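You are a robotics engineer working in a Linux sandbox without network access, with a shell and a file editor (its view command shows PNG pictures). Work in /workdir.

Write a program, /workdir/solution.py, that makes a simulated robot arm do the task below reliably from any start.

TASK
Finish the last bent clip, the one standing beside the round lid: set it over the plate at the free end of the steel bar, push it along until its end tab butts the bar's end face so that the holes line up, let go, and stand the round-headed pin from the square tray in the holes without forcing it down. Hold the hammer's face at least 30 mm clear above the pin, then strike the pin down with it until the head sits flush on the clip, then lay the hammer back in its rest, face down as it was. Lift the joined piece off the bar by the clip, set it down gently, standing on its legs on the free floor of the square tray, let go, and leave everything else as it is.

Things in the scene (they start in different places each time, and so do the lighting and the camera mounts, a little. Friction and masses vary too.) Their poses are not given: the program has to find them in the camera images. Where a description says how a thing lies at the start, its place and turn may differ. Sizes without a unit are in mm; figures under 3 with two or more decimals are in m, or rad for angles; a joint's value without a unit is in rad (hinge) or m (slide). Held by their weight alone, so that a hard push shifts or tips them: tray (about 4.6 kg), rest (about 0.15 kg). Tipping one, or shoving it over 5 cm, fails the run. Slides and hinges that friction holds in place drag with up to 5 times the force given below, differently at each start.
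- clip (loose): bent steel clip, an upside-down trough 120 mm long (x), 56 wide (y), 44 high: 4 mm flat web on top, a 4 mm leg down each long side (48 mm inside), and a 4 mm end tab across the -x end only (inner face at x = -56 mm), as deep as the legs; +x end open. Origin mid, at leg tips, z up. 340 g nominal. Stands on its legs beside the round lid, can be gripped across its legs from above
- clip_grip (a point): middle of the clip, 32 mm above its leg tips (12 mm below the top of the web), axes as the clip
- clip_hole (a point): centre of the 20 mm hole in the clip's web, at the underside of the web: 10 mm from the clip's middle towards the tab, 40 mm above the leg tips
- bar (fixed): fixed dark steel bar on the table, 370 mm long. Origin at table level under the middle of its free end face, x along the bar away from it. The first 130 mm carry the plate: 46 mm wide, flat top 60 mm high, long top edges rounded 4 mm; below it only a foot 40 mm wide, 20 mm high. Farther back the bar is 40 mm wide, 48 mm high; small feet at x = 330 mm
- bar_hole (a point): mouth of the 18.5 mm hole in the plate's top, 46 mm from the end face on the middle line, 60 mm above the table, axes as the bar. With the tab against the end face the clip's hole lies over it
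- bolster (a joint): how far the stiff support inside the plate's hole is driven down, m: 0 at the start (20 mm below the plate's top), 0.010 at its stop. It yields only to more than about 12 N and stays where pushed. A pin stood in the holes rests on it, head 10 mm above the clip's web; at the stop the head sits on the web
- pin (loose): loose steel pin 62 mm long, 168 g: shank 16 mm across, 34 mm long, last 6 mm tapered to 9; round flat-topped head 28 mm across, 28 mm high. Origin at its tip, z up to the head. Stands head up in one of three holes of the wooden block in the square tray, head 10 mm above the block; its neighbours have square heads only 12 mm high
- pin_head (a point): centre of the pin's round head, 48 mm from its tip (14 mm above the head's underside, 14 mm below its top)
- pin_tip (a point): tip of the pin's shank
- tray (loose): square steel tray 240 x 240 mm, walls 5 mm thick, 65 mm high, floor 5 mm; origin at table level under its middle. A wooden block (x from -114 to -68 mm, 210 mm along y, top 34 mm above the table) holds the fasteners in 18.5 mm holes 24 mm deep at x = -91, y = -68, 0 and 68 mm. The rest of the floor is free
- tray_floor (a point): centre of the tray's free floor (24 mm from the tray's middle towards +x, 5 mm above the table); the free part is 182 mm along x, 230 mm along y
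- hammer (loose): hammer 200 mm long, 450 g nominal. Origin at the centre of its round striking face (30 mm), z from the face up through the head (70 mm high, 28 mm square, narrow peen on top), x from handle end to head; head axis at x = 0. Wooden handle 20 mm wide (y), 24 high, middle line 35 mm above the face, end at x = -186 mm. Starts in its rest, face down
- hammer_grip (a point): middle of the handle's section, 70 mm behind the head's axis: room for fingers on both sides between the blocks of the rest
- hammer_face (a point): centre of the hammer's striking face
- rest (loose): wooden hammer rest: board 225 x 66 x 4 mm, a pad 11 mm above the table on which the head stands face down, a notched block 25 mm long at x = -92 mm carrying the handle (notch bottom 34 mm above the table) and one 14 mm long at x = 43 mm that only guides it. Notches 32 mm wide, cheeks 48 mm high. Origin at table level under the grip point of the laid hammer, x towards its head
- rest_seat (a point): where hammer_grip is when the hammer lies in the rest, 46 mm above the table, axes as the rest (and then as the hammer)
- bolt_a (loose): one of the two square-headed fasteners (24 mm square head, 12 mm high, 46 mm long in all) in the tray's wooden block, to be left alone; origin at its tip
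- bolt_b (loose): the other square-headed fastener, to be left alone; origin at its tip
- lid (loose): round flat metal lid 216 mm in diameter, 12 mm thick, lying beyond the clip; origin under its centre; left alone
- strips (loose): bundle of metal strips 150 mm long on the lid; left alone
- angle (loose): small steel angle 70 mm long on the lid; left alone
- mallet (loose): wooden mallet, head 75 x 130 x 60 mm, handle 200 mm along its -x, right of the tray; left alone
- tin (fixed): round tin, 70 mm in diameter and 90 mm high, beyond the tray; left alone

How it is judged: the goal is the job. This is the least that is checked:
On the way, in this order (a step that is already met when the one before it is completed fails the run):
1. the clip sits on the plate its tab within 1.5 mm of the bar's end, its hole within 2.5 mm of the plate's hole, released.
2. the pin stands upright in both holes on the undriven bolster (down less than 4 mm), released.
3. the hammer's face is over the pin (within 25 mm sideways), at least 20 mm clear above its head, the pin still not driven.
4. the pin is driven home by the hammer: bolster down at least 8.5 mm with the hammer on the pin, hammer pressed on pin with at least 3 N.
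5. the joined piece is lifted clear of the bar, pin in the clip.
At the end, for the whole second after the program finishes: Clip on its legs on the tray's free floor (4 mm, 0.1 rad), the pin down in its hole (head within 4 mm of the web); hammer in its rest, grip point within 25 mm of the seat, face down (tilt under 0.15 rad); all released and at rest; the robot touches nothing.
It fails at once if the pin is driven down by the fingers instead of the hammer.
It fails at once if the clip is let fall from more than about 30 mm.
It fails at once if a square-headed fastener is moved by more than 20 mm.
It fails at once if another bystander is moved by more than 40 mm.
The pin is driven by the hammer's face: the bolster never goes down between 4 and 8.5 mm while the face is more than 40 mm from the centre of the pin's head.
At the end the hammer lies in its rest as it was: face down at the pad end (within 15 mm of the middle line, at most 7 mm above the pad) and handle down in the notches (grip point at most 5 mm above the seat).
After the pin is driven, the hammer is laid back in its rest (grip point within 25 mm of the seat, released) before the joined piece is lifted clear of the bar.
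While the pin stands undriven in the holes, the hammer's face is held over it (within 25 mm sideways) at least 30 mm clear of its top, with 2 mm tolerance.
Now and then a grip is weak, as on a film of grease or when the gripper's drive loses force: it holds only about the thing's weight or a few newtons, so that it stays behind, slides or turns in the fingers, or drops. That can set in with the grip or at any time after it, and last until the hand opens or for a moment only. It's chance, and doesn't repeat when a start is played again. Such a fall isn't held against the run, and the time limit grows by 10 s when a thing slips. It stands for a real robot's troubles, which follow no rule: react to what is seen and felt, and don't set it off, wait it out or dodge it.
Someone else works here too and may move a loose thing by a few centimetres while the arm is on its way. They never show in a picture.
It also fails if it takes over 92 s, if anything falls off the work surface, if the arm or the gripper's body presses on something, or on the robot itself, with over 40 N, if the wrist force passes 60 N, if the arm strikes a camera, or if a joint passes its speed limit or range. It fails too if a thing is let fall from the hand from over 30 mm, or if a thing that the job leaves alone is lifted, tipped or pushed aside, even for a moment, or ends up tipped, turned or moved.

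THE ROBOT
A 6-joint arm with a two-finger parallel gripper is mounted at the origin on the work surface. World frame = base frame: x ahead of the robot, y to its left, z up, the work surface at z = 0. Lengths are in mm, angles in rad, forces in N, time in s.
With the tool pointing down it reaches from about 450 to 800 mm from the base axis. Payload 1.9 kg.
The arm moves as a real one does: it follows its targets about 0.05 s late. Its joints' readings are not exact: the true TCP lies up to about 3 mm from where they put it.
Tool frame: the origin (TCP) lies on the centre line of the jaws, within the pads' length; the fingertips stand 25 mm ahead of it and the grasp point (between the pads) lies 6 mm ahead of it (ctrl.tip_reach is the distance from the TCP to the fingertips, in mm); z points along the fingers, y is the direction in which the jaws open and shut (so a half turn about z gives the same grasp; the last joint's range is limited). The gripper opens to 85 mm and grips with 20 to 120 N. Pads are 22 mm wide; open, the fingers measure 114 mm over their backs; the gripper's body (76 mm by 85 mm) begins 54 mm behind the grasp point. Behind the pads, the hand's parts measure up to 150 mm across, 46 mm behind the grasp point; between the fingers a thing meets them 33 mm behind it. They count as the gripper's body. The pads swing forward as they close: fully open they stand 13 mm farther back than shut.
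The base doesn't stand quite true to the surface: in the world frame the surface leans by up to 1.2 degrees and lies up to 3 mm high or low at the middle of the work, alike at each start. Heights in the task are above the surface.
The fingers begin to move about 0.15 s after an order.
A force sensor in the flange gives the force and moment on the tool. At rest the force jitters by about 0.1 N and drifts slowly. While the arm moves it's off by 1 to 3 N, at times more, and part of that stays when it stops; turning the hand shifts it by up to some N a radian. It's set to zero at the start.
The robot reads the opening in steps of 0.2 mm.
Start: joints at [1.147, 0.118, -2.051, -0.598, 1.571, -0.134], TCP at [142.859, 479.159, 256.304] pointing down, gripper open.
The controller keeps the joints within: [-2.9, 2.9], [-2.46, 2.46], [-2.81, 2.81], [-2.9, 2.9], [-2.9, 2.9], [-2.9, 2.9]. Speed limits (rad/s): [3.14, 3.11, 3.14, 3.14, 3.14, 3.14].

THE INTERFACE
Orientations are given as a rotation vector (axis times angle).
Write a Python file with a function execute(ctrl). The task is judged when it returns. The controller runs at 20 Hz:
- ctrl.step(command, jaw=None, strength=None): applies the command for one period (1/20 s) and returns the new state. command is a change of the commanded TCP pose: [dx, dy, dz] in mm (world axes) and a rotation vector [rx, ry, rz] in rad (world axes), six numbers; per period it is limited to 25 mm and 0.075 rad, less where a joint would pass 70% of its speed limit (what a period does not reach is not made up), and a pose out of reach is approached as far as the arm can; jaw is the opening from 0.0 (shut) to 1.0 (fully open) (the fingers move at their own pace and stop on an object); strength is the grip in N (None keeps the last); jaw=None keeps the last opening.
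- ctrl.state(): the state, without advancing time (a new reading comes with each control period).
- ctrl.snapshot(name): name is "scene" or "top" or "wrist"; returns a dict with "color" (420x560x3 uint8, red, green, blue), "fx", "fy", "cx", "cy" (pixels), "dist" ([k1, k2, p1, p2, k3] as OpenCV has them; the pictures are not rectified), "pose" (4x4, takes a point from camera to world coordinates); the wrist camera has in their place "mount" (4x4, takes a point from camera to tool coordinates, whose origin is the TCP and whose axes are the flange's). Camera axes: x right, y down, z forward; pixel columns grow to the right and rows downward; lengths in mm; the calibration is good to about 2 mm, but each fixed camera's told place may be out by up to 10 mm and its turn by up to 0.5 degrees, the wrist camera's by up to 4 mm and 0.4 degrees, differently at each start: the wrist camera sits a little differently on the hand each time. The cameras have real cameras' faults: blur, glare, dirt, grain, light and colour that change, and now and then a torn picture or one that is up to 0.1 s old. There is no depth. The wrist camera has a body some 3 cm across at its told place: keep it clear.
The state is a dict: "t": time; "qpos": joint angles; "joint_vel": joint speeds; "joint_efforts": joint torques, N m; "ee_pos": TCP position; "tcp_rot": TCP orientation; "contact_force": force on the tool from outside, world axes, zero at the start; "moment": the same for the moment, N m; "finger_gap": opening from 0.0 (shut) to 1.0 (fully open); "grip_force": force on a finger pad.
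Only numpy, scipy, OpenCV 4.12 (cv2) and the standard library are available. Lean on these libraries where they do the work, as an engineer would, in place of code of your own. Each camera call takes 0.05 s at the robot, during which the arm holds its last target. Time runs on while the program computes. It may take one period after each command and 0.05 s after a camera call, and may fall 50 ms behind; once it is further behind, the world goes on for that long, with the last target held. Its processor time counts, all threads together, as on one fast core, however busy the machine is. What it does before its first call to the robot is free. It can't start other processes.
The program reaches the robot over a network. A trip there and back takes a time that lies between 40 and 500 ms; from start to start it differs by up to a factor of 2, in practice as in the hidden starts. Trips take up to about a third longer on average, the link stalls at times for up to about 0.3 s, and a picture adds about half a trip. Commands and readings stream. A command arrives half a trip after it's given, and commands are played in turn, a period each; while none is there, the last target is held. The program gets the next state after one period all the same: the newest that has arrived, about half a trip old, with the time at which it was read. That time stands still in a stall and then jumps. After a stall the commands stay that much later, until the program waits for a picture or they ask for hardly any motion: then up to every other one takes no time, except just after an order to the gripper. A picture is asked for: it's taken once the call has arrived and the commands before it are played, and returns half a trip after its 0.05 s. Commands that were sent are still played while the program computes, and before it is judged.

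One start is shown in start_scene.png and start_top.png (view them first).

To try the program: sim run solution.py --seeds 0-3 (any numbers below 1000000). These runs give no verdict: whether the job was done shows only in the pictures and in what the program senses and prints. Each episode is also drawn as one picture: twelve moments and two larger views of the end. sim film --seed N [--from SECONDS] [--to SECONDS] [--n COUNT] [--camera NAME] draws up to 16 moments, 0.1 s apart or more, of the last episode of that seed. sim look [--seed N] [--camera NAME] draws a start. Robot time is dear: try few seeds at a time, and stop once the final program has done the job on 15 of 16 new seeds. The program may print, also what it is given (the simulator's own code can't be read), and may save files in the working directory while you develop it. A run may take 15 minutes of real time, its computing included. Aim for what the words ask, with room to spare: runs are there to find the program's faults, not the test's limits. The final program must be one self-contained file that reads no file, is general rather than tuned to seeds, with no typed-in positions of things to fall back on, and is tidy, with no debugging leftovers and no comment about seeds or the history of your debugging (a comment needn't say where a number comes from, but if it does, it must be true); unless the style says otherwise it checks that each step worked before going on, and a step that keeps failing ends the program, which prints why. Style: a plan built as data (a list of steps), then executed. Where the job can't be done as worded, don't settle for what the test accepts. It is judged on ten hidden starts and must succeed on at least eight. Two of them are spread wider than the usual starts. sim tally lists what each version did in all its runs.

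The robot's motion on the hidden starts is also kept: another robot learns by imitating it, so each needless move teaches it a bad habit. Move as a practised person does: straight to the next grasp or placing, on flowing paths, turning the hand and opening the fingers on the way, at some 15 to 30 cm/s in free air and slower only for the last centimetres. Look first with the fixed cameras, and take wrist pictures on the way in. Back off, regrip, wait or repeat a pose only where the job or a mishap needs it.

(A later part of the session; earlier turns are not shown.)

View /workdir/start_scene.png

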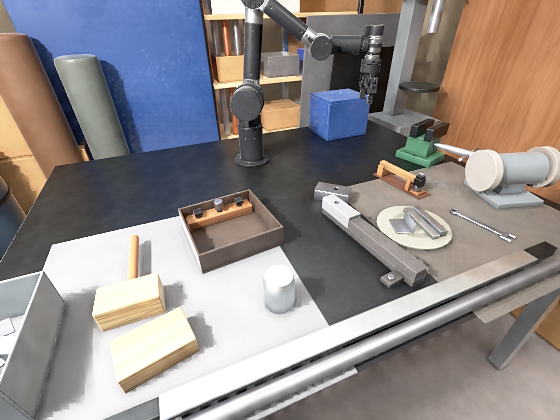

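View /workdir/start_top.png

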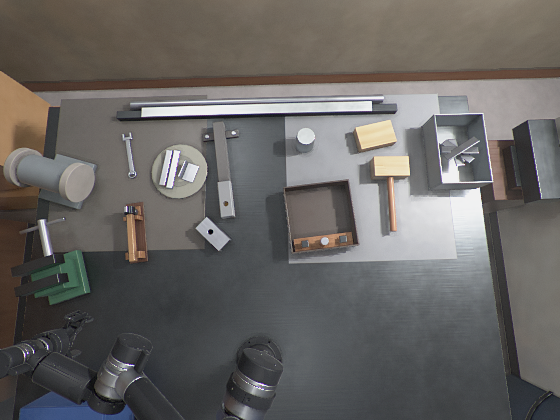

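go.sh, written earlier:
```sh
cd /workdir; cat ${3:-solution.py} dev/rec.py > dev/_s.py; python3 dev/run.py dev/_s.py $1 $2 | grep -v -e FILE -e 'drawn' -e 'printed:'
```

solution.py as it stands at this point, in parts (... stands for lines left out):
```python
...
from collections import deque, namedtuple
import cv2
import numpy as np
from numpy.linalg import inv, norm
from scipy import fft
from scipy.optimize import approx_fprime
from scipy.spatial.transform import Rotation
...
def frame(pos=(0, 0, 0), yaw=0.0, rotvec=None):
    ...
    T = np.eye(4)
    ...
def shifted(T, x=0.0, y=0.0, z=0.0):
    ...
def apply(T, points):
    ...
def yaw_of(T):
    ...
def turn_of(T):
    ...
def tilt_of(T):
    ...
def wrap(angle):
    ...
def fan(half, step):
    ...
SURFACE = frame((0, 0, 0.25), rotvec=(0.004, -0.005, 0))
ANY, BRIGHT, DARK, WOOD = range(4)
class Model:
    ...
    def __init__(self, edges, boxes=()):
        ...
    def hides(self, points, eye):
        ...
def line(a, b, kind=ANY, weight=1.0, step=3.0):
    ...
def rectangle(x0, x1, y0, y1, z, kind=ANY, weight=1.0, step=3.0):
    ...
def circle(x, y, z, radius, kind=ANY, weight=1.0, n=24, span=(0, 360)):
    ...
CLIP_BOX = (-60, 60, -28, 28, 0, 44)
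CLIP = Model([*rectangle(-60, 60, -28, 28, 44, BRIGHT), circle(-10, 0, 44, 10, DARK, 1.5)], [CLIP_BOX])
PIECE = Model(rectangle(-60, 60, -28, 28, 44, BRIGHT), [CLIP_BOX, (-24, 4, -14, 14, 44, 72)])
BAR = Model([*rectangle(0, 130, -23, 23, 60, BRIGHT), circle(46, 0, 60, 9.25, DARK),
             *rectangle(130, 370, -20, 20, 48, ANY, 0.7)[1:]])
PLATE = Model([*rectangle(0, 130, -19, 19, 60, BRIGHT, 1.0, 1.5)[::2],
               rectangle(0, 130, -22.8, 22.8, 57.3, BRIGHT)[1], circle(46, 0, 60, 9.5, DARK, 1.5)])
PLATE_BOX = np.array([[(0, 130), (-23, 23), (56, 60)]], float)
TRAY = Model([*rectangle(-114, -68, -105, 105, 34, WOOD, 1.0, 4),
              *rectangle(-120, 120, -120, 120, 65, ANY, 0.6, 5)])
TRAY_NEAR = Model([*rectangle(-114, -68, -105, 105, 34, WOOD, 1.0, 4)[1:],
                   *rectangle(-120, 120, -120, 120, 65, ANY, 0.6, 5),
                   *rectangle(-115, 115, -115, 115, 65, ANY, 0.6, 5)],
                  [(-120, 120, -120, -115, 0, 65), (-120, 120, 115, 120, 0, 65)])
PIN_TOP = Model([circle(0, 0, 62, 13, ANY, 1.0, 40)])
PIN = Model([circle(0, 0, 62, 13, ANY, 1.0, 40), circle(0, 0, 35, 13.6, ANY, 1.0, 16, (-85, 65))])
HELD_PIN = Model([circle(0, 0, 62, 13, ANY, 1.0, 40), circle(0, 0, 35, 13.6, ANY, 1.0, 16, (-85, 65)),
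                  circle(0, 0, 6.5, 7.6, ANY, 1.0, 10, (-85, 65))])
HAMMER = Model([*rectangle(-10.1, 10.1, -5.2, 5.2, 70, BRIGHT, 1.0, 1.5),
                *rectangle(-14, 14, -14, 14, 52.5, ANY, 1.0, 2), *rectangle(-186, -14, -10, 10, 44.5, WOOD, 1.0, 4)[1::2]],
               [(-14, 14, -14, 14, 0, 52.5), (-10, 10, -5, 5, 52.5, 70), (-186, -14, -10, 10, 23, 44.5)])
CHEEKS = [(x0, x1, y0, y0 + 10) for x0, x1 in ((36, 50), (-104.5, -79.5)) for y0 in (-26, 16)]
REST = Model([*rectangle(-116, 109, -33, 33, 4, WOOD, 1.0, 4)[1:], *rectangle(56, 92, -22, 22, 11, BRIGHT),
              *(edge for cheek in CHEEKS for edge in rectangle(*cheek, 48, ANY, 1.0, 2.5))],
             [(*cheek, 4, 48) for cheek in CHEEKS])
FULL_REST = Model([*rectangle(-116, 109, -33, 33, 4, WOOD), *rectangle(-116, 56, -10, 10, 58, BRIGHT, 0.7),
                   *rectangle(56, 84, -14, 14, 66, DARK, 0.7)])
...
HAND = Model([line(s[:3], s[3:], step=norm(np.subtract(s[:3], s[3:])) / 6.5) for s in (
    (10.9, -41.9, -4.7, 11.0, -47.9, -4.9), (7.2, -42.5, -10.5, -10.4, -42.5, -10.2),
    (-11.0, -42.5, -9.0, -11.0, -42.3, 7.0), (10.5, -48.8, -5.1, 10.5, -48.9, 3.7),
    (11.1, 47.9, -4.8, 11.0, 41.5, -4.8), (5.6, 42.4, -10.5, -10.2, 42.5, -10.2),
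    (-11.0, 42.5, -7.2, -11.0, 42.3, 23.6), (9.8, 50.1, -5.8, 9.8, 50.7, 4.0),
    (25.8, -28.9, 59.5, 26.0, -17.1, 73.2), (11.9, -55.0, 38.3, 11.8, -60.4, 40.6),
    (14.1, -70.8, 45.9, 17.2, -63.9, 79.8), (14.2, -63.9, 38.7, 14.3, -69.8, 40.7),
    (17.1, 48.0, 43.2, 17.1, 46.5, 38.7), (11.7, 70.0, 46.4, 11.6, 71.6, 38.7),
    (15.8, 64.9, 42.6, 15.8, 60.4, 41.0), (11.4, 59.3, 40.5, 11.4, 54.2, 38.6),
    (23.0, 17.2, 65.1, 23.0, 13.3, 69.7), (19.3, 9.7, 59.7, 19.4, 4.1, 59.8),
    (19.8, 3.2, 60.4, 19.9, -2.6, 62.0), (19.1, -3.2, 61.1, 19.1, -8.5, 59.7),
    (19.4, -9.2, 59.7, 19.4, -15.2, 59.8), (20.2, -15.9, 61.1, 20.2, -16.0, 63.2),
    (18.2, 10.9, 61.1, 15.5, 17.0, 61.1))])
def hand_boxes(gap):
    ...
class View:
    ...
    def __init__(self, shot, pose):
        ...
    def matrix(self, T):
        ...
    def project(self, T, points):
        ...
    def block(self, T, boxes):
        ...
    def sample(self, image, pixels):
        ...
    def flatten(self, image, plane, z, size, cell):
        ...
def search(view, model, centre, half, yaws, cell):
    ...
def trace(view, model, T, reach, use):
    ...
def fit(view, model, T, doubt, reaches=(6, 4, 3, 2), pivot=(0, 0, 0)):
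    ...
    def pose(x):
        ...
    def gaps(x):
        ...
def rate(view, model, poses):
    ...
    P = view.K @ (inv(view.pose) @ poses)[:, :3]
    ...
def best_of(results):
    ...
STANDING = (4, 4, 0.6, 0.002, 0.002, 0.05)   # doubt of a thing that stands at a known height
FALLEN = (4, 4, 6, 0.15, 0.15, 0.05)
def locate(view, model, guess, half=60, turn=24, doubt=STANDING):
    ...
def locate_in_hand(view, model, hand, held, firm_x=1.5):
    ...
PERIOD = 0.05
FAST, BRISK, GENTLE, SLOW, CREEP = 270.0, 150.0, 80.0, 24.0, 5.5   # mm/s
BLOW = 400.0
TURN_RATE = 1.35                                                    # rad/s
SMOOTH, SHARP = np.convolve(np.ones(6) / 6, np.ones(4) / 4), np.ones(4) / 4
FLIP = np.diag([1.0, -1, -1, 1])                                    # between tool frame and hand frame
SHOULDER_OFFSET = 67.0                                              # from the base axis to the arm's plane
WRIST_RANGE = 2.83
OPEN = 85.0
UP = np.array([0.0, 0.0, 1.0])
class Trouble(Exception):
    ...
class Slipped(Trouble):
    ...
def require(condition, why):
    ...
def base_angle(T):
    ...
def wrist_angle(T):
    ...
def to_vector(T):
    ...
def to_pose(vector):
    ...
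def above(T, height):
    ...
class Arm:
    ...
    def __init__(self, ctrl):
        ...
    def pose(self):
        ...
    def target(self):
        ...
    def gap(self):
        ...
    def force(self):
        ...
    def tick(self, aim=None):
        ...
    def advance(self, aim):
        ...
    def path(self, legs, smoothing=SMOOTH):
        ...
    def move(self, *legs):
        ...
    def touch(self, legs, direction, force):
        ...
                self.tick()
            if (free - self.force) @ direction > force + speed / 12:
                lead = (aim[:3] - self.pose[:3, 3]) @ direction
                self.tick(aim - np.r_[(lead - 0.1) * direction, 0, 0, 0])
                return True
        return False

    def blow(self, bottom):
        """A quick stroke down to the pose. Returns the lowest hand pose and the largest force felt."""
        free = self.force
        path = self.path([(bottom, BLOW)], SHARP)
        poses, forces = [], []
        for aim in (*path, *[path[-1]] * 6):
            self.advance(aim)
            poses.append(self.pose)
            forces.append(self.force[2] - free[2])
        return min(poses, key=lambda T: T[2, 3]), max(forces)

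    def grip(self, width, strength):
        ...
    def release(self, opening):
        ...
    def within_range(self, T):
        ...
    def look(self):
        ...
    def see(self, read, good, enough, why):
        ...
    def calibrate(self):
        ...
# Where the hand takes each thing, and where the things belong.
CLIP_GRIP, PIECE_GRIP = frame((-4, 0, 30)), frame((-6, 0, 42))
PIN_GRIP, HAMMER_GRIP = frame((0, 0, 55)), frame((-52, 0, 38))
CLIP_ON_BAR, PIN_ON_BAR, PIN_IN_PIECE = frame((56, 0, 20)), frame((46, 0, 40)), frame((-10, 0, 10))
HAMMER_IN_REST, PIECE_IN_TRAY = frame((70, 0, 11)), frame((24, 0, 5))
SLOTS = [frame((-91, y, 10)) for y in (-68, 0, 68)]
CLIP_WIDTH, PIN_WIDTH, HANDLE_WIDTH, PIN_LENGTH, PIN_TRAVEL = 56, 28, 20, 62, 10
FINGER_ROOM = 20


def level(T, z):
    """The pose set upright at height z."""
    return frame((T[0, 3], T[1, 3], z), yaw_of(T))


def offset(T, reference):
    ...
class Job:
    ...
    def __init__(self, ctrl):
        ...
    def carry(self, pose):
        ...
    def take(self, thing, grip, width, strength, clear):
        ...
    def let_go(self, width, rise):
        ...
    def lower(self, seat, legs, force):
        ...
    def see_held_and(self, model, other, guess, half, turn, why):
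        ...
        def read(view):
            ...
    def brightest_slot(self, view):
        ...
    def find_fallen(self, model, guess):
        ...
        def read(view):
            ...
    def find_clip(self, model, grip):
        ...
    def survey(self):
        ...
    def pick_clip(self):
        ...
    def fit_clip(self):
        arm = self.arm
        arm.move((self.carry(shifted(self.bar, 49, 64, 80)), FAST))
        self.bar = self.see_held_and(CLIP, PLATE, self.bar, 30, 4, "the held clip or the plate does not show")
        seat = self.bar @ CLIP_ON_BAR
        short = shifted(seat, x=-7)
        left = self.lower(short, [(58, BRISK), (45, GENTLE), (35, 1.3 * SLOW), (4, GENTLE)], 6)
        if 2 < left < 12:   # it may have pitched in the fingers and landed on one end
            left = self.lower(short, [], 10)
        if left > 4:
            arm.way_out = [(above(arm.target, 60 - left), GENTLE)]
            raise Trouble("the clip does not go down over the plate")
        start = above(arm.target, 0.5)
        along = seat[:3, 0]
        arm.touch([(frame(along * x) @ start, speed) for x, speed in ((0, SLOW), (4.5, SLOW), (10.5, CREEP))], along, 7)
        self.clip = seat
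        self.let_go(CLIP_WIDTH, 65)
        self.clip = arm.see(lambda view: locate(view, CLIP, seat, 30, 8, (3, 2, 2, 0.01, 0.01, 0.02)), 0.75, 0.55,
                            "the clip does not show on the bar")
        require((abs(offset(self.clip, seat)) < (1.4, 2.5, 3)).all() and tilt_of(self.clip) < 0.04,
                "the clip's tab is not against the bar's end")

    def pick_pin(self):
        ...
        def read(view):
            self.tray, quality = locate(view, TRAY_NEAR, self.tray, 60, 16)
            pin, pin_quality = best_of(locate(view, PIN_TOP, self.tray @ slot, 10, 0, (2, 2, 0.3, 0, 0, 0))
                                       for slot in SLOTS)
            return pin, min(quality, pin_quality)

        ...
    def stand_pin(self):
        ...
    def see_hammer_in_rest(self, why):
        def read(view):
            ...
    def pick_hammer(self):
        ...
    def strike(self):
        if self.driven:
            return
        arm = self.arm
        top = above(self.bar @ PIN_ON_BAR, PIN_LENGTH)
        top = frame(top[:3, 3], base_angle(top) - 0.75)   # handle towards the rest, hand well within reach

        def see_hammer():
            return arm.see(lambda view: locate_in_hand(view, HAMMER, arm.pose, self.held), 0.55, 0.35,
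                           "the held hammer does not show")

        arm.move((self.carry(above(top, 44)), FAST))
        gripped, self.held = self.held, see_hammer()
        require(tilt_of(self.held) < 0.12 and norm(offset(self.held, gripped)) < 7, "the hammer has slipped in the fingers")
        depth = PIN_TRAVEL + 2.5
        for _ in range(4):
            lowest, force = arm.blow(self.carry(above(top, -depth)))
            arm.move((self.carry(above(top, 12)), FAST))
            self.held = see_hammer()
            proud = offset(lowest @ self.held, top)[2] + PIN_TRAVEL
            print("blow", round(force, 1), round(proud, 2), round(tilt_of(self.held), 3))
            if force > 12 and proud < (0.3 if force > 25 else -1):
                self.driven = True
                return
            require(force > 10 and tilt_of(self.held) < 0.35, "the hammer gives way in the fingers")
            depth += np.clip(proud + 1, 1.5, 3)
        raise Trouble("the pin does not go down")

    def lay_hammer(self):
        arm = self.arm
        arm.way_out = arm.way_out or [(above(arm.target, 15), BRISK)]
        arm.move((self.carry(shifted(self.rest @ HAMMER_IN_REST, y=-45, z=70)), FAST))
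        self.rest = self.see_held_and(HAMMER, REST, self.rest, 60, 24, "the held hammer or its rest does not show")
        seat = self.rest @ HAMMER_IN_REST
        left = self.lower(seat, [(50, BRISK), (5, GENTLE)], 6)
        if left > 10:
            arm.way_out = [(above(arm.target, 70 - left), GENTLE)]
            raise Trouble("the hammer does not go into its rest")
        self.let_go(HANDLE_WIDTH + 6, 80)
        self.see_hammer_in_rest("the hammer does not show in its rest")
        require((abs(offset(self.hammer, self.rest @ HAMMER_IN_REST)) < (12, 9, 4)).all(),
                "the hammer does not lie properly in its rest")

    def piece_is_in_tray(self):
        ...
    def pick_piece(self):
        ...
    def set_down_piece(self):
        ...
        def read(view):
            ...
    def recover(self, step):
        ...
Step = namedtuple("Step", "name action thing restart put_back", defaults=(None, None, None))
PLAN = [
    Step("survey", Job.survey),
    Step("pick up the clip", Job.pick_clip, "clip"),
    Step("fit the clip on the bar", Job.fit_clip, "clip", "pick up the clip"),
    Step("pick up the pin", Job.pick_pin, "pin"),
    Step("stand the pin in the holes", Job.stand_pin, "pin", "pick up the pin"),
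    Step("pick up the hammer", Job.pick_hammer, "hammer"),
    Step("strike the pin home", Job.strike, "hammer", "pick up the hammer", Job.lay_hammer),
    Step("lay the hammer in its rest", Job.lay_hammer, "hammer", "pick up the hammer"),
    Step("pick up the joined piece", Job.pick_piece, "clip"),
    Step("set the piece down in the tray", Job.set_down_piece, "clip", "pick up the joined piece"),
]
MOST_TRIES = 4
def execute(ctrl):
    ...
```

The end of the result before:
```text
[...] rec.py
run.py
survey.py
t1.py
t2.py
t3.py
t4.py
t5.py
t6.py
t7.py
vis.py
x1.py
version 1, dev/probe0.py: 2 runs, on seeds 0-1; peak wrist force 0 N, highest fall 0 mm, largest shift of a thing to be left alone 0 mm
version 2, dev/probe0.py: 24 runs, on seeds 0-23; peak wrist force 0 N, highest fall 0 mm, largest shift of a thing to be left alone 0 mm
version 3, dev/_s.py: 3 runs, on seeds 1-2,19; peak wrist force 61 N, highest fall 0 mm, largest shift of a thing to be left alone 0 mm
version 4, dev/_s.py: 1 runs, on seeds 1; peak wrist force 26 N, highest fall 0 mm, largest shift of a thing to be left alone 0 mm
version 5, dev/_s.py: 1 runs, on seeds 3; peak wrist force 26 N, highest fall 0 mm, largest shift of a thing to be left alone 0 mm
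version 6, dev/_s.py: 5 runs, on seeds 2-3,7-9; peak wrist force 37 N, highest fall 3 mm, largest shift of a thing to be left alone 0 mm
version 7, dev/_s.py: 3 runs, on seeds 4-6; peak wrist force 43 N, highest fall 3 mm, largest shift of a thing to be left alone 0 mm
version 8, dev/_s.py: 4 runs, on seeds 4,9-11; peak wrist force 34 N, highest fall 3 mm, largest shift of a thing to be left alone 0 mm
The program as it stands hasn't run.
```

```bash
cd /workdir && ls -t data | head -12; cat dev/run.py; for t in $(ls -t data | grep -v tmp | head -4); do t=${t%.pkl}; echo == $t; python3 dev/an.py $t | grep -e strike -e pick_hammer -e fit_clip -e stand_pin -e dF -e DIP; done
```

```text
log.txt
b_10.pkl
b_11.pkl
b_9.pkl
b_4.pkl
b_6.pkl
b_5.pkl
a_8.pkl
a_7.pkl
a_9.pkl
a_2.pkl
a_3.pkl
import subprocess,sys,re,os
prog,seeds,tag=sys.argv[1:4]
o=subprocess.run(['sim','run',prog,'--seeds',seeds],capture_output=True,text=True,cwd='/workdir'); t=o.stdout+o.stderr
seed=None
for l in t.splitlines():
    m=re.match(r'seed (\d+):',l)
    if m: seed=m.group(1)
    m=re.search(r'FILE (\S+)',l)
    if m: os.rename('/workdir/'+m.group(1),f'/workdir/data/{tag}_{seed}.pkl')
print(t)
open('/workdir/data/log.txt','a').write(f'==== {prog} {seeds} {tag}\n'+t)
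== log.txt
== b_10
  9.1 #3 fit_clip/see_held_and/see    CLIP      q0.85 [582.55  61.    79.9 ] yaw -6.22 tilt [-0.55  0.09]  d[ 0.59  0.14 -0.78]  inhand [  5.32   0.14 -31.85] yaw 0.05 tilt [-0.47  0.01]
  9.1 #3 fit_clip/see_held_and/see    PLATE     q0.85 [528.19   5.34  -0.15] yaw -5.55 tilt [ 0.01 -0.  ]  d[-0.81  0.78 -0.15]  inhand 
 11.9   touch True fit_clip/lower [572.13   1.21  51.58] [571.91   0.95  51.53]
 13.2   touch True fit_clip [578.72   0.78  51.9 ] [578.75   0.28  52.03]
 14.6 #4 fit_clip/see                 CLIP      q0.99 [584.08   0.41  20.22] yaw -5.53 tilt [-0.69 -0.17]  d[0.11 0.5  0.38]  inhand 
 20.6 #6 stand_pin/see                HELD_PIN  q0.77 [574.23   0.42  88.4 ] yaw -5.62 tilt [-0.33  0.04]  d[ 0.39 -0.05 -0.3 ]  inhand [  0.09  -0.05 -55.64] yaw 0.00 tilt [-0.25  0.01]
 22.4   touch True stand_pin/lower [574.91   1.29  99.8 ] [574.16   1.14  99.7 ]
 23.7 #7 stand_pin/see                PIN       q0.72 [574.93   0.77  39.46] yaw -5.55 tilt [ 0.01 -0.  ]  d[ 0.96 -0.25 -0.38]  inhand 
 26.7   touch False pick_hammer/take [509.45 282.35  49.23] [509.58 282.23  48.98]
 29.7 #9 strike/see                   HAMMER    q0.76 [573.84   0.89 143.84] yaw -49.53 tilt [ 0.19 -0.05]  d[-0.14  0.16 -1.92]  inhand [ 51.63   0.16 -40.4 ] yaw 0.07 tilt [0.19 0.04]
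 31.1 #10 strike/see                   HAMMER    q0.79 [574.71   0.86 115.77] yaw -49.59 tilt [-0.43  0.34]  d[ 0.3   0.08 -0.32]  inhand [ 51.93   0.24 -40.72] yaw 0.10 tilt [-0.17  0.03]
 39.0   touch False pick_hammer/take [508.11 283.25  48.67] [508.3  282.95  48.48]
 41.8 #14 strike/see                   HAMMER    q0.77 [574.03   0.4  145.33] yaw -49.52 tilt [0.04 0.08]  d[ 0.24  0.13 -1.39]  inhand [ 51.8    0.13 -40.14] yaw 0.06 tilt [0.09 0.04]
 43.2 #15 strike/see                   HAMMER    q0.78 [574.4    1.04 115.76] yaw -49.59 tilt [-0.22  0.11]  d[ 0.01  0.04 -0.21]  inhand [ 51.82   0.17 -40.35] yaw 0.08 tilt [0.02 0.04]
  DIP t=20.8 stand_pin/lower/touch/advance/tick 39/26.6 39/26.6 17/27.3 10/27.5 43/26.4 43/26.4 43/26.4 43/26.4 43/26.4 43/26.4 43/26.4 43/26.4
  dF pick_clip:4 fit_clip:29 pick_pin:3 stand_pin:10 pick_hammer:3 strike:38 lay_hammer:9 pick_piece:35 set_down_piece:41
== b_11
  6.2 #3 fit_clip/see_held_and/see    CLIP      q1.00 [474.42 127.28  80.57] yaw -8.17 tilt [-0.8   0.11]  d[ 0.58 -0.15 -0.11]  inhand [  4.35  -0.15 -30.45] yaw 0.03 tilt [-0.73 -0.01]
  6.2 #3 fit_clip/see_held_and/see    PLATE     q0.97 [428.43  74.92  -0.4 ] yaw -7.75 tilt [ 0.02 -0.01]  d[-0.96  0.41 -0.4 ]  inhand 
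  8.6   touch True fit_clip/lower [473.34  69.21  50.47] [473.09  69.    50.5 ]
  9.9   touch True fit_clip [480.37  69.03  50.84] [480.32  68.02  51.  ]
 11.3 #4 fit_clip/see                 CLIP      q0.93 [484.85  68.13  20.94] yaw -7.82 tilt [-0.75 -0.08]  d[0.81 0.88 1.36]  inhand 
 17.2 #6 stand_pin/see                HELD_PIN  q0.75 [474.62  69.76  87.26] yaw -7.71 tilt [-0.38 -0.02]  d[ 0.21 -0.06 -1.18]  inhand [ -0.08  -0.06 -56.5 ] yaw 0.00 tilt [-0.3  0. ]
 19.9   touch True stand_pin/lower [475.3   69.37  95.58] [474.81  69.1   95.5 ]
 21.2 #7 stand_pin/see                PIN       q0.74 [475.51  68.82  39.28] yaw -7.75 tilt [ 0.02 -0.01]  d[ 1.12 -0.13 -0.3 ]  inhand 
 24.8   touch False pick_hammer/take [430.4  502.24  48.86] [430.52 502.14  48.75]
 28.2 #9 strike/see                   HAMMER    q0.90 [475.74  67.35 146.44] yaw -42.79 tilt [-1.12  1.06]  d[ 1.5  -0.11 -0.93]  inhand [ 53.41  -0.11 -39.5 ] yaw -0.02 tilt [-1.35  0.08]
 29.6 #10 strike/see                   HAMMER    q0.91 [473.56  68.72 113.93] yaw -42.80 tilt [-0.24  0.36]  d[ 0.42 -0.06 -0.1 ]  inhand [ 53.84  -0.17 -39.6 ] yaw -0.03 tilt [-1.77  0.16]
  dF pick_clip:3 fit_clip:22 pick_pin:4 stand_pin:11 pick_hammer:6 strike:44 lay_hammer:10 pick_piece:23 set_down_piece:28
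== b_9
  6.7 #3 fit_clip/see_held_and/see    CLIP      q0.96 [508.83 140.96  80.  ] yaw 4.29 tilt [-0.72 -0.06]  d[ 0.92 -0.26 -0.8 ]  inhand [  4.49  -0.26 -31.34] yaw -0.18 tilt [-0.62 -0.02]
  6.7 #3 fit_clip/see_held_and/see    PLATE     q1.00 [455.61  71.28  -0.51] yaw 4.95 tilt [ 0.01 -0.01]  d[-0.96 -0.87 -0.51]  inhand 
  9.1   touch True fit_clip/lower [500.62  75.63  51.59] [500.28  75.4   51.59]
 10.3   touch True fit_clip [507.2   76.28  52.17] [507.31  76.01  52.09]
 11.7 #4 fit_clip/see                 CLIP      q0.97 [511.61  76.63  20.88] yaw 4.94 tilt [-0.47 -0.27]  d[0.25 0.5  1.41]  inhand 
 17.8 #6 stand_pin/see                HELD_PIN  q0.80 [501.82  75.35  88.37] yaw 4.94 tilt [-0.17 -0.05]  d[ 0.38 -0.12  0.2 ]  inhand [  0.13  -0.12 -55.19] yaw 0.00 tilt [-0.11 -0.  ]
 20.1   touch True stand_pin/lower [502.04  75.81  95.46] [501.49  75.59  95.39]
 21.6 #7 stand_pin/see                PIN       q0.88 [501.87  75.24  38.82] yaw 4.95 tilt [ 0.01 -0.01]  d[ 0.34 -0.28 -0.65]  inhand 
 24.8   touch False pick_hammer/take [478.73 438.22  49.21] [478.83 438.22  49.04]
 28.1 #9 strike/see                   HAMMER    q0.85 [501.15  75.46 145.47] yaw -42.11 tilt [ 0.61 -0.52]  d[-0.92 -0.23 -0.81]  inhand [ 51.26  -0.23 -39.4 ] yaw -0.07 tilt [0.9  0.02]
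 29.5 #10 strike/see                   HAMMER    q0.90 [500.64  75.75 113.85] yaw -42.06 tilt [ 0.27 -0.25]  d[-0.38  0.03 -0.3 ]  inhand [ 50.88  -0.2  -39.69] yaw -0.04 tilt [1.26 0.04]
  dF pick_clip:3 fit_clip:17 pick_pin:4 stand_pin:8 pick_hammer:7 strike:45 lay_hammer:8 pick_piece:17 set_down_piece:23
Traceback (most recent call last):
  File "/workdir/dev/an.py", line 49, in <module>
    D=load(sys.argv[1])
  File "/workdir/dev/an.py", line 6, in load
    f=open(f'/workdir/data/{tag}.pkl','rb'); D={k:[] for k in('step','snap','fit','touch','all')}
FileNotFoundError: [Errno 2] No such file or directory: '/workdir/data/log.txt.pkl'
```

```bash
cd /workdir && python3 dev/an.py b_10 29.7 31.2; echo; python3 dev/an.py b_11 28.2 29.7; echo;  python3 dev/an.py b_9 28.1 29.6; tail -40 data/log.txt
```

```text
29.80 [539.5   39.59 182.47] [-0.12 -0.18  5.09] F [ 4.27  1.68 -4.68] M [ 0.06  0.18 -0.05] gap 18.3 gf 117 strike/blow/advance/tick
29.85 [539.53  39.61 172.47] [ 0.02 -0.2  15.06] F [ 3.01  1.69 -4.77] M [ 0.1   0.36 -0.08] gap 18.3 gf 117 strike/blow/advance/tick
29.88 [539.58  39.65 158.78] [ 1.03 -0.29 28.46] F [ 3.58  1.68 -2.43] M [ 0.05  0.29 -0.07] gap 18.3 gf 117 strike/blow/advance/tick
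29.94 [539.62  39.68 145.1 ] [ 3.75 -0.46 37.51] F [4.73 1.95 0.22] M [ 0.05  0.11 -0.06] gap 18.3 gf 117 strike/blow/advance/tick
29.98 [539.65  39.7  136.41] [ 4.81 -0.55 37.36] F [5.13 1.02 0.28] M [ 0.04  0.09 -0.05] gap 18.3 gf 117 strike/blow/advance/tick
30.05 [539.67  39.71 132.72] [ 3.55 -0.52 20.31] F [ 5.18  1.27 -4.78] M [ 0.09  0.15 -0.06] gap 18.3 gf 117 strike/blow/advance/tick
30.08 [539.67  39.71 132.72] [ 1.93 -0.43 10.4 ] F [ 4.93  1.99 -8.21] M [ 0.1   0.21 -0.06] gap 18.3 gf 117 strike/blow/advance/tick
30.14 [539.67  39.71 132.72] [ 1.35 -0.4   1.67] F [5.78 1.87 4.16] M [-0.06 -0.35  0.02] gap 18.3 gf 119 strike/blow/advance/tick
30.19 [539.67  39.71 132.72] [ 1.48 -0.4   0.57] F [5.81 1.65 2.22] M [-0.04 -0.17  0.01] gap 18.3 gf 119 strike/blow/advance/tick
30.24 [539.67  39.71 132.72] [ 1.53 -0.41  0.98] F [ 5.4   0.48 -4.28] M [ 0.08  0.19 -0.04] gap 18.3 gf 117 strike/blow/advance/tick
30.30 [539.67  39.71 132.72] [ 1.44 -0.39  1.35] F [ 5.05  1.17 -4.2 ] M [ 0.11  0.21 -0.04] gap 18.3 gf 117 strike/blow/advance/tick
30.35 [539.67  39.71 132.72] [ 1.18 -0.38  1.34] F [ 4.89  1.06 -4.17] M [ 0.1   0.22 -0.03] gap 18.3 gf 117 strike/blow/advance/tick
30.39 [539.66  39.71 133.28] [ 0.9  -0.36  0.61] F [ 4.87  1.02 -4.34] M [ 0.09  0.23 -0.04] gap 18.3 gf 117 strike/move/advance/tick
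30.45 [539.66  39.7  134.87] [ 0.62 -0.34 -1.15] F [ 4.83  1.39 -4.55] M [ 0.09  0.23 -0.04] gap 18.3 gf 117 strike/move/advance/tick
30.50 [539.64  39.69 137.47] [ 0.68 -0.34 -3.22] F [ 4.84  1.17 -4.48] M [ 0.1   0.25 -0.05] gap 18.3 gf 117 strike/move/advance/tick
30.54 [539.62  39.68 141.1 ] [ 0.64 -0.32 -5.77] F [ 5.73  1.8  -4.96] M [ 0.07  0.16 -0.07] gap 18.3 gf 117 strike/move/advance/tick
30.60 [539.6   39.66 145.18] [-0.53 -0.32 -8.05] F [ 4.99  1.35 -5.58] M [ 0.08  0.18 -0.03] gap 18.3 gf 117 strike/move/advance/tick
30.64 [539.58  39.65 149.26] [ -1.6   -0.29 -10.11] F [ 3.76  1.35 -6.51] M [ 0.07  0.23 -0.06] gap 18.3 gf 117 strike/move/advance/tick
30.70 [539.57  39.63 152.78] [-1.94 -0.08 -8.9 ] F [ 4.22  2.33 -4.79] M [ 0.07  0.24 -0.08] gap 18.3 gf 117 strike/move/advance/tick
30.74 [539.55  39.62 155.28] [-1.44  0.05 -7.13] F [ 4.57  1.59 -4.35] M [ 0.09  0.21 -0.07] gap 18.3 gf 117 strike/move/advance/tick
30.80 [539.55  39.62 156.76] [-0.41  0.17 -2.92] F [ 4.98  0.77 -3.16] M [ 0.08  0.18 -0.04] gap 18.3 gf 117 strike/move/advance/tick
30.84 [539.54  39.62 157.22] [ 0.17  0.19 -0.32] F [ 5.22  1.74 -3.04] M [ 0.09  0.19 -0.06] gap 18.3 gf 117 strike/move/advance/tick
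30.90 [539.54  39.62 157.22] [0.52 0.14 1.95] F [ 4.71  1.39 -3.5 ] M [ 0.08  0.2  -0.05] gap 18.3 gf 117 ke/see/look/advance/tick
30.94 [539.54  39.62 157.22] [0.47 0.17 2.19] F [ 4.86  1.64 -3.64] M [ 0.08  0.2  -0.06] gap 18.3 gf 117 ke/see/look/advance/tick
31.19 [539.54  39.61 157.53] [0.34 0.2  1.72] F [ 4.62  2.06 -3.71] M [ 0.07  0.21 -0.06] gap 18.3 gf 117 hammer/move/advance/tick

28.27 [434.99 103.28 182.01] [ 0.49 -0.24  6.54] F [-2.32  4.41 -2.54] M [0.06 0.08 0.03] gap 18.5 gf 117 strike/blow/advance/tick
28.31 [434.97 103.4  172.01] [ 0.46 -0.34 16.5 ] F [-2.06  4.44 -1.64] M [0.05 0.06 0.03] gap 18.5 gf 117 strike/blow/advance/tick
28.38 [434.95 103.55 158.43] [ 0.52 -0.18 27.12] F [-3.01  4.68 -1.09] M [0.03 0.11 0.03] gap 18.5 gf 117 strike/blow/advance/tick
28.41 [434.92 103.71 144.85] [ 1.25  0.1  36.82] F [-2.94  4.13 -0.35] M [0.02 0.05 0.03] gap 18.5 gf 117 strike/blow/advance/tick
28.48 [434.9  103.81 136.27] [ 1.88  0.95 30.37] F [-2.43  5.7  -0.9 ] M [ 0.06 -0.    0.05] gap 18.5 gf 117 strike/blow/advance/tick
28.52 [434.9  103.85 132.69] [ 1.02  1.13 21.01] F [-0.58  5.41 -2.09] M [ 0.03 -0.02  0.05] gap 18.5 gf 117 strike/blow/advance/tick
28.57 [434.9  103.85 132.69] [-0.93  1.03  5.14] F [-0.31  6.42 11.32] M [-0.06 -0.96  0.16] gap 18.5 gf 119 strike/blow/advance/tick
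28.62 [434.9  103.85 132.69] [-0.56  0.93 -0.71] F [-10.99   7.26  38.32] M [-0.66  0.09 -0.11] gap 18.5 gf 124 strike/blow/advance/tick
28.68 [434.9  103.85 132.69] [ 0.72  0.93 -0.28] F [-3.48  0.89 23.64] M [-1.51 -0.44 -0.17] gap 18.5 gf 121 strike/blow/advance/tick
28.73 [434.9  103.85 132.69] [0.83 0.86 0.32] F [-1.14  2.09  7.77] M [-0.78 -0.54 -0.02] gap 18.5 gf 119 strike/blow/advance/tick
28.77 [434.9  103.85 132.69] [0.74 0.86 0.55] F [-0.77  3.17  4.95] M [-0.42 -0.52  0.05] gap 18.5 gf 118 strike/blow/advance/tick
28.82 [434.9  103.85 132.69] [0.66 0.86 0.56] F [-0.68  3.78  4.91] M [-0.36 -0.54  0.06] gap 18.5 gf 118 strike/blow/advance/tick
28.87 [434.89 103.84 133.25] [0.68 0.86 0.01] F [-0.52  3.59  4.75] M [-0.37 -0.54  0.05] gap 18.5 gf 118 strike/move/advance/tick
28.93 [434.88 103.84 134.84] [ 0.56  0.87 -1.62] F [-0.07  3.41  5.71] M [-0.39 -0.64  0.07] gap 18.5 gf 118 strike/move/advance/tick
28.97 [434.87 103.83 137.44] [ 0.29  0.85 -4.14] F [0.04 3.22 5.35] M [-0.34 -0.62  0.06] gap 18.5 gf 118 strike/move/advance/tick
29.02 [434.85 103.81 141.06] [-0.79  0.78 -7.3 ] F [-0.45  3.62  1.63] M [-0.18 -0.39  0.07] gap 18.5 gf 118 strike/move/advance/tick
29.07 [434.83 103.8  145.15] [ -2.47   0.68 -10.49] F [-1.87  4.   -4.61] M [0.05 0.11 0.02] gap 18.5 gf 117 strike/move/advance/tick
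29.11 [434.81 103.78 149.23] [ -3.42   0.58 -13.21] F [-1.8   4.44 -4.8 ] M [0.05 0.13 0.03] gap 18.5 gf 117 strike/move/advance/tick
29.18 [434.8  103.77 152.75] [ -3.78   0.47 -11.61] F [-2.22  4.39 -4.2 ] M [0.03 0.07 0.03] gap 18.5 gf 117 strike/move/advance/tick
29.23 [434.78 103.76 155.25] [-3.33  0.47 -9.33] F [-1.17  4.39 -2.8 ] M [0.03 0.04 0.03] gap 18.5 gf 117 strike/move/advance/tick
29.27 [434.78 103.75 156.73] [-2.89  0.51 -7.04] F [-1.28  4.13 -2.65] M [0.03 0.04 0.03] gap 18.5 gf 117 strike/move/advance/tick
29.32 [434.77 103.75 157.19] [-2.41  0.53 -3.82] F [-2.37  4.21 -1.85] M [0.02 0.05 0.02] gap 18.5 gf 117 strike/move/advance/tick
29.38 [434.77 103.75 157.19] [-1.74  0.54 -0.96] F [-1.7   3.82 -2.67] M [0.04 0.04 0.04] gap 18.5 gf 117 ke/see/look/advance/tick
29.43 [434.77 103.75 157.19] [-1.24  0.53  0.07] F [-1.63  3.97 -2.54] M [0.02 0.04 0.02] gap 18.5 gf 117 ke/see/look/advance/tick
29.48 [434.77 103.75 157.19] [-1.    0.47  0.24] F [-1.51  3.61 -2.3 ] M [0.03 0.02 0.03] gap 18.5 gf 117 ke/see/look/advance/tick
29.67 [434.77 103.75 157.5 ] [-0.54  0.34  0.26] F [-1.85  3.72 -2.73] M [0.03 0.06 0.02] gap 18.5 gf 117 hammer/move/advance/tick

28.13 [461.82 109.45 182.04] [ 0.35 -0.18  5.66] F [-7.4  -2.35 -4.84] M [0.08 0.05 0.14] gap 18.3 gf 117 strike/blow/advance/tick
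28.19 [461.93 109.47 172.04] [ 0.08 -0.21 15.48] F [-7.07 -2.36 -3.2 ] M [0.05 0.05 0.12] gap 18.3 gf 117 strike/blow/advance/tick
28.24 [462.09 109.51 157.92] [ 0.31 -0.18 27.8 ] F [-8.33 -2.52 -2.54] M [0.08 0.11 0.14] gap 18.3 gf 117 strike/blow/advance/tick
28.29 [462.24 109.54 143.79] [ 1.78 -0.07 36.12] F [-6.53 -2.49 -1.06] M [0.11 0.01 0.14] gap 18.3 gf 117 strike/blow/advance/tick
28.34 [462.34 109.56 134.67] [ 2.64 -0.09 33.34] F [-5.92 -2.31 -1.25] M [ 0.09 -0.04  0.15] gap 18.3 gf 117 strike/blow/advance/tick
28.39 [462.39 109.57 130.54] [ 1.68 -0.5  21.29] F [-5.76 -1.03 -5.16] M [ 0.1  -0.01  0.14] gap 18.3 gf 117 strike/blow/advance/tick
28.44 [462.39 109.57 130.54] [-0.22 -0.91  6.84] F [-7.43 -0.45 13.02] M [ 0.1  -0.52  0.19] gap 18.3 gf 120 strike/blow/advance/tick
28.48 [462.39 109.57 130.54] [-0.27 -0.87  0.65] F [-16.81   0.88  36.8 ] M [-0.63  0.12  0.02] gap 18.3 gf 124 strike/blow/advance/tick
28.53 [462.39 109.57 130.54] [ 1.73 -1.1   0.83] F [-10.54  -2.64  26.57] M [-0.82 -0.07 -0.02] gap 18.3 gf 122 strike/blow/advance/tick
28.59 [462.39 109.57 130.54] [ 1.77 -1.18  1.43] F [-6.92 -3.    6.2 ] M [-0.48 -0.34  0.11] gap 18.3 gf 119 strike/blow/advance/tick
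28.64 [462.39 109.57 130.54] [ 1.55 -1.18  1.52] F [-5.53 -2.14  3.98] M [-0.24 -0.49  0.17] gap 18.3 gf 119 strike/blow/advance/tick
28.69 [462.39 109.57 130.54] [ 1.51 -1.19  1.57] F [-5.79 -2.01  3.07] M [-0.21 -0.5   0.16] gap 18.3 gf 118 strike/blow/advance/tick
28.74 [462.38 109.57 131.1 ] [ 1.5  -1.19  0.99] F [-5.69 -2.03  3.44] M [-0.21 -0.51  0.18] gap 18.3 gf 118 strike/move/advance/tick
28.78 [462.38 109.56 132.69] [ 1.48 -1.16 -0.61] F [-5.15 -1.46  4.53] M [-0.17 -0.61  0.18] gap 18.3 gf 119 strike/move/advance/tick
28.84 [462.36 109.55 135.29] [ 1.24 -1.19 -3.19] F [-5.37 -2.5   4.03] M [-0.19 -0.56  0.17] gap 18.3 gf 119 strike/move/advance/tick
28.89 [462.35 109.54 138.92] [ 0.45 -1.24 -6.58] F [-6.03 -2.62 -0.27] M [-0.11 -0.34  0.16] gap 18.3 gf 118 strike/move/advance/tick
28.94 [462.32 109.52 143.  ] [ -1.16  -1.18 -10.11] F [-7.16 -2.12 -6.77] M [0.1  0.07 0.13] gap 18.3 gf 118 strike/move/advance/tick
28.99 [462.3  109.51 147.08] [ -2.71  -1.02 -12.34] F [-6.99 -2.27 -6.82] M [0.1  0.14 0.13] gap 18.3 gf 117 strike/move/advance/tick
29.04 [462.29 109.49 150.6 ] [ -3.07  -0.83 -12.03] F [-7.34 -2.07 -5.84] M [0.08 0.1  0.14] gap 18.3 gf 117 strike/move/advance/tick
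29.09 [462.27 109.48 153.1 ] [-2.71 -0.65 -9.74] F [-6.12 -1.79 -4.76] M [0.09 0.06 0.13] gap 18.3 gf 117 strike/move/advance/tick
29.14 [462.27 109.48 154.58] [-2.23 -0.54 -6.62] F [-6.45 -2.51 -4.14] M [0.09 0.06 0.13] gap 18.3 gf 117 strike/move/advance/tick
29.19 [462.26 109.48 155.04] [-1.71 -0.43 -3.31] F [-6.94 -1.94 -3.96] M [0.09 0.08 0.13] gap 18.3 gf 117 strike/move/advance/tick
29.23 [462.26 109.48 155.04] [-1.25 -0.31 -1.09] F [-7.19 -2.3  -3.67] M [0.09 0.05 0.14] gap 18.3 gf 117 ke/see/look/advance/tick
29.29 [462.26 109.48 155.04] [-0.72 -0.12  0.47] F [-7.52 -2.13 -4.42] M [0.09 0.05 0.14] gap 18.3 gf 117 ke/see/look/advance/tick
29.34 [462.26 109.48 155.04] [-0.56  0.    0.64] F [-7.45 -1.86 -5.04] M [0.09 0.06 0.15] gap 18.3 gf 117 ke/see/look/advance/tick
29.53 [462.26 109.47 155.35] [-0.37  0.32  0.53] F [-7.31 -2.   -4.78] M [0.1  0.06 0.14] gap 18.3 gf 117 hammer/move/advance/tick
29.58 [462.26 109.47 156.29] [-0.18  0.34 -0.26] F [-7.21 -2.96 -4.51] M [0.11 0.07 0.15] gap 18.3 gf 117 hammer/move/advance/tick
    blow 50.4 -2.29 0.007
    Done after 55.1 s.
seed 4 drawn, picture: /workdir/pics/film_39_4.png
seed 5 drawn, picture: /workdir/pics/film_39_5.png
seed 6 drawn, picture: /workdir/pics/film_39_6.png
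3 run
==== dev/_s.py 4 b
seed 4: ran (50.81 s, 0.38 s of it while the program computed)
  peaks (forces smoothed over 0.04 s; joint_speed as a share of its limit): {'wrist_N': 24.68, 'joint_speed': 0.68}
  printed:
    FILE data/tmp_1799216823590604.pkl
    blow 27.7 -4.17 0.018
    Done after 49.5 s.
seed 4 drawn, picture: /workdir/pics/film_40_4.png
1 run
==== dev/_s.py 9-11 b
seed 9: ran (47.08 s, 0.37 s of it while the program computed)
  peaks (forces smoothed over 0.04 s; joint_speed as a share of its limit): {'wrist_N': 33.61, 'joint_speed': 0.44}; upsets: ['clip was moved 22 mm at 1.6 s']
  printed:
    FILE data/tmp_1799216968090507.pkl
    blow 42.0 -2.37 0.022
    Done after 45.8 s.
seed 10: ran (59.81 s, 0.65 s of it while the program computed)
  peaks (forces smoothed over 0.04 s; joint_speed as a share of its limit): {'wrist_N': 26.48, 'joint_speed': 0.45}
  printed:
    FILE data/tmp_1799216968207636.pkl
    blow 8.6 -2.19 0.003
    31.1 s, strike the pin home: the hammer gives way in the fingers
    blow 36.3 -3.59 0.001
    Done after 58.5 s.
seed 11: ran (47.87 s, 0.32 s of it while the program computed)
  peaks (forces smoothed over 0.04 s; joint_speed as a share of its limit): {'wrist_N': 29.57, 'joint_speed': 0.37}
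  printed:
    FILE data/tmp_1799216968166206.pkl
    blow 40.8 -3.32 0.031
    Done after 46.5 s.
seed 9 drawn, picture: /workdir/pics/film_43_9.png
seed 10 drawn, picture: /workdir/pics/film_43_10.png
seed 11 drawn, picture: /workdir/pics/film_43_11.png
3 run
```

```bash
cd /workdir && cp solution.py dev/v8.py && python3 - <<'EOF'
s=open('solution.py').read()
def rep(a,b):
    global s
    assert s.count(a)==1,(s.count(a),a)
    s=s.replace(a,b)
rep('''    def blow(self, bottom):
        """A quick stroke down to the pose. Returns the lowest hand pose and the largest force felt."""
        free = self.force
        path = self.path([(bottom, BLOW)], SHARP)
''','''    def blow(self, bottom):
        """A quick stroke that follows through to the pose. Returns the lowest hand pose and the largest force."""
        free = self.force
        path = self.path([(above(bottom, 6), BLOW), (bottom, 2 * SLOW)], SHARP)
''')
rep("for aim in (*path, *[path[-1]] * 6):","for aim in (*path, *[path[-1]] * 5):")
a=s.index("        def see_hammer():"); b=s.index("    def lay_hammer")
s=s[:a]+'''        def see_hammer():
            return arm.see(lambda view: locate_in_hand(view, HAMMER, arm.pose, self.held), 0.55, 0.35,
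                           "the held hammer does not show")

        arm.move((self.carry(above(top, 44)), FAST))
        gripped = self.held
        self.held = first_seen = see_hammer()
        require(tilt_of(self.held) < 0.12 and norm(offset(self.held, gripped)) < 7,
                "the hammer has slipped in the fingers")
        # The grip tells the face's height better than the picture does, unless the hammer has moved since.
        bias = offset(gripped, first_seen)[2]
        top = above(top, -bias if abs(bias) < 3 else 0)
        depth = PIN_TRAVEL + 4
        for _ in range(5):
            lowest, force = arm.blow(self.carry(above(top, -depth)))
            arm.move((self.carry(above(top, 16)), FAST))
            self.held = see_hammer()
            proud = offset(lowest @ self.held, top)[2] + PIN_TRAVEL + force / HAND_STIFFNESS
            print("blow", round(force, 1), round(proud, 2), round(tilt_of(self.held), 3), round(bias, 2))
            if force > 15 and proud < 1:
                self.driven = True
                return
            gave_way = offset(self.held, first_seen)[2]
            require(gave_way < (12 if force > 15 else 3), "the hammer gives way in the fingers")
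            depth += np.clip(proud + 1, 1.5, 3)
        raise Trouble("the pin does not go down")

'''+s[b:]
rep("FINGER_ROOM = 20\n","FINGER_ROOM = 20\nHAND_STIFFNESS = 25.0   # N/mm at the hammer's face, of what the joints' readings do not show\n")
rep('''                "the clip's tab is not against the bar's end")
''','''                "the clip's tab is not against the bar's end")
        self.bar[2, 3] = self.clip[2, 3] - 20.7   # the clip's sharp edges give the height better than the plate's
''')
rep('''            pin, pin_quality = best_of(locate(view, PIN_TOP, self.tray @ slot, 10, 0, (2, 2, 0.3, 0, 0, 0))
                                       for slot in SLOTS)
''','''            rough, _ = best_of(search(view, PIN_TOP, self.tray @ slot, (10, 10), [0], 2.5) for slot in SLOTS)
            pin, pin_quality = fit(view, PIN_TOP, rough, (2, 2, 0.3, 0, 0, 0))
''')
open('solution.py','w').write(s)
EOF
bash dev/go.sh 100-103 c; for i in 100 101 102 103; do python3 dev/an.py c_$i | grep -e dF -e DIP; done
```

```text
seed 100: ran (50.76 s, 0.28 s of it while the program computed)
  peaks (forces smoothed over 0.04 s; joint_speed as a share of its limit): {'wrist_N': 36.51, 'joint_speed': 0.61}
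    blow 50.5 -0.41 0.004 0.7
    Done after 49.4 s.
seed 101: ran (47.93 s, 0.38 s of it while the program computed)
  peaks (forces smoothed over 0.04 s; joint_speed as a share of its limit): {'wrist_N': 31.91, 'joint_speed': 0.31}
    blow 10.8 -0.74 0.012 1.33
    blow 24.4 -1.08 0.014 1.33
    Done after 46.6 s.
seed 102: ran (65.72 s, 0.47 s of it while the program computed)
  peaks (forces smoothed over 0.04 s; joint_speed as a share of its limit): {'wrist_N': 37.15, 'joint_speed': 0.42}; upsets: ['clip was moved 26 mm at 1.8 s']
    29.3 s, strike the pin home: the hammer has slipped in the fingers
    blow 43.4 -0.1 0.007 1.81
    55.0 s, set the piece down in the tray: it slipped out of the fingers
    Done after 64.4 s.
seed 103: ran (53.6 s, 0.5 s of it while the program computed)
  peaks (forces smoothed over 0.04 s; joint_speed as a share of its limit): {'wrist_N': 34.68, 'joint_speed': 0.42}; upsets: ['clip was moved 18 mm at 1.6 s']
    28.0 s, strike the pin home: it slipped out of the fingers
    blow 52.8 -0.19 0.013 1.61
    Done after 52.3 s.
4 run

  dF pick_clip:13 fit_clip:19 pick_pin:5 stand_pin:9 pick_hammer:5 strike:53 lay_hammer:10 pick_piece:39 set_down_piece:45
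  dF pick_clip:9 fit_clip:34 pick_pin:5 stand_pin:10 pick_hammer:8 strike:27 lay_hammer:9 pick_piece:28 set_down_piece:33
  DIP t=54.4 set_down_piece/move/advance/tick 44/55.0 44/55.0 12/55.5 10/55.5 9/55.5 9/55.5 8/55.5 8/55.5 6/55.5 5/55.5 8/55.3 0/53.4
  dF pick_clip:3 fit_clip:37 pick_pin:5 stand_pin:11 pick_hammer:13 strike:46 lay_hammer:10 pick_piece:15 set_down_piece:19 recover:3
  DIP t=27.3 strike/move/advance/tick 117/18.5 117/18.5 63/19.2 34/19.4 31/19.6 31/19.6 29/19.6 27/19.6 24/19.6 20/19.6 18/19.4 28/19.0
  dF pick_clip:4 fit_clip:19 pick_pin:4 stand_pin:10 pick_hammer:13 strike:54 recover:4 lay_hammer:11 pick_piece:12 set_down_piece:18
```

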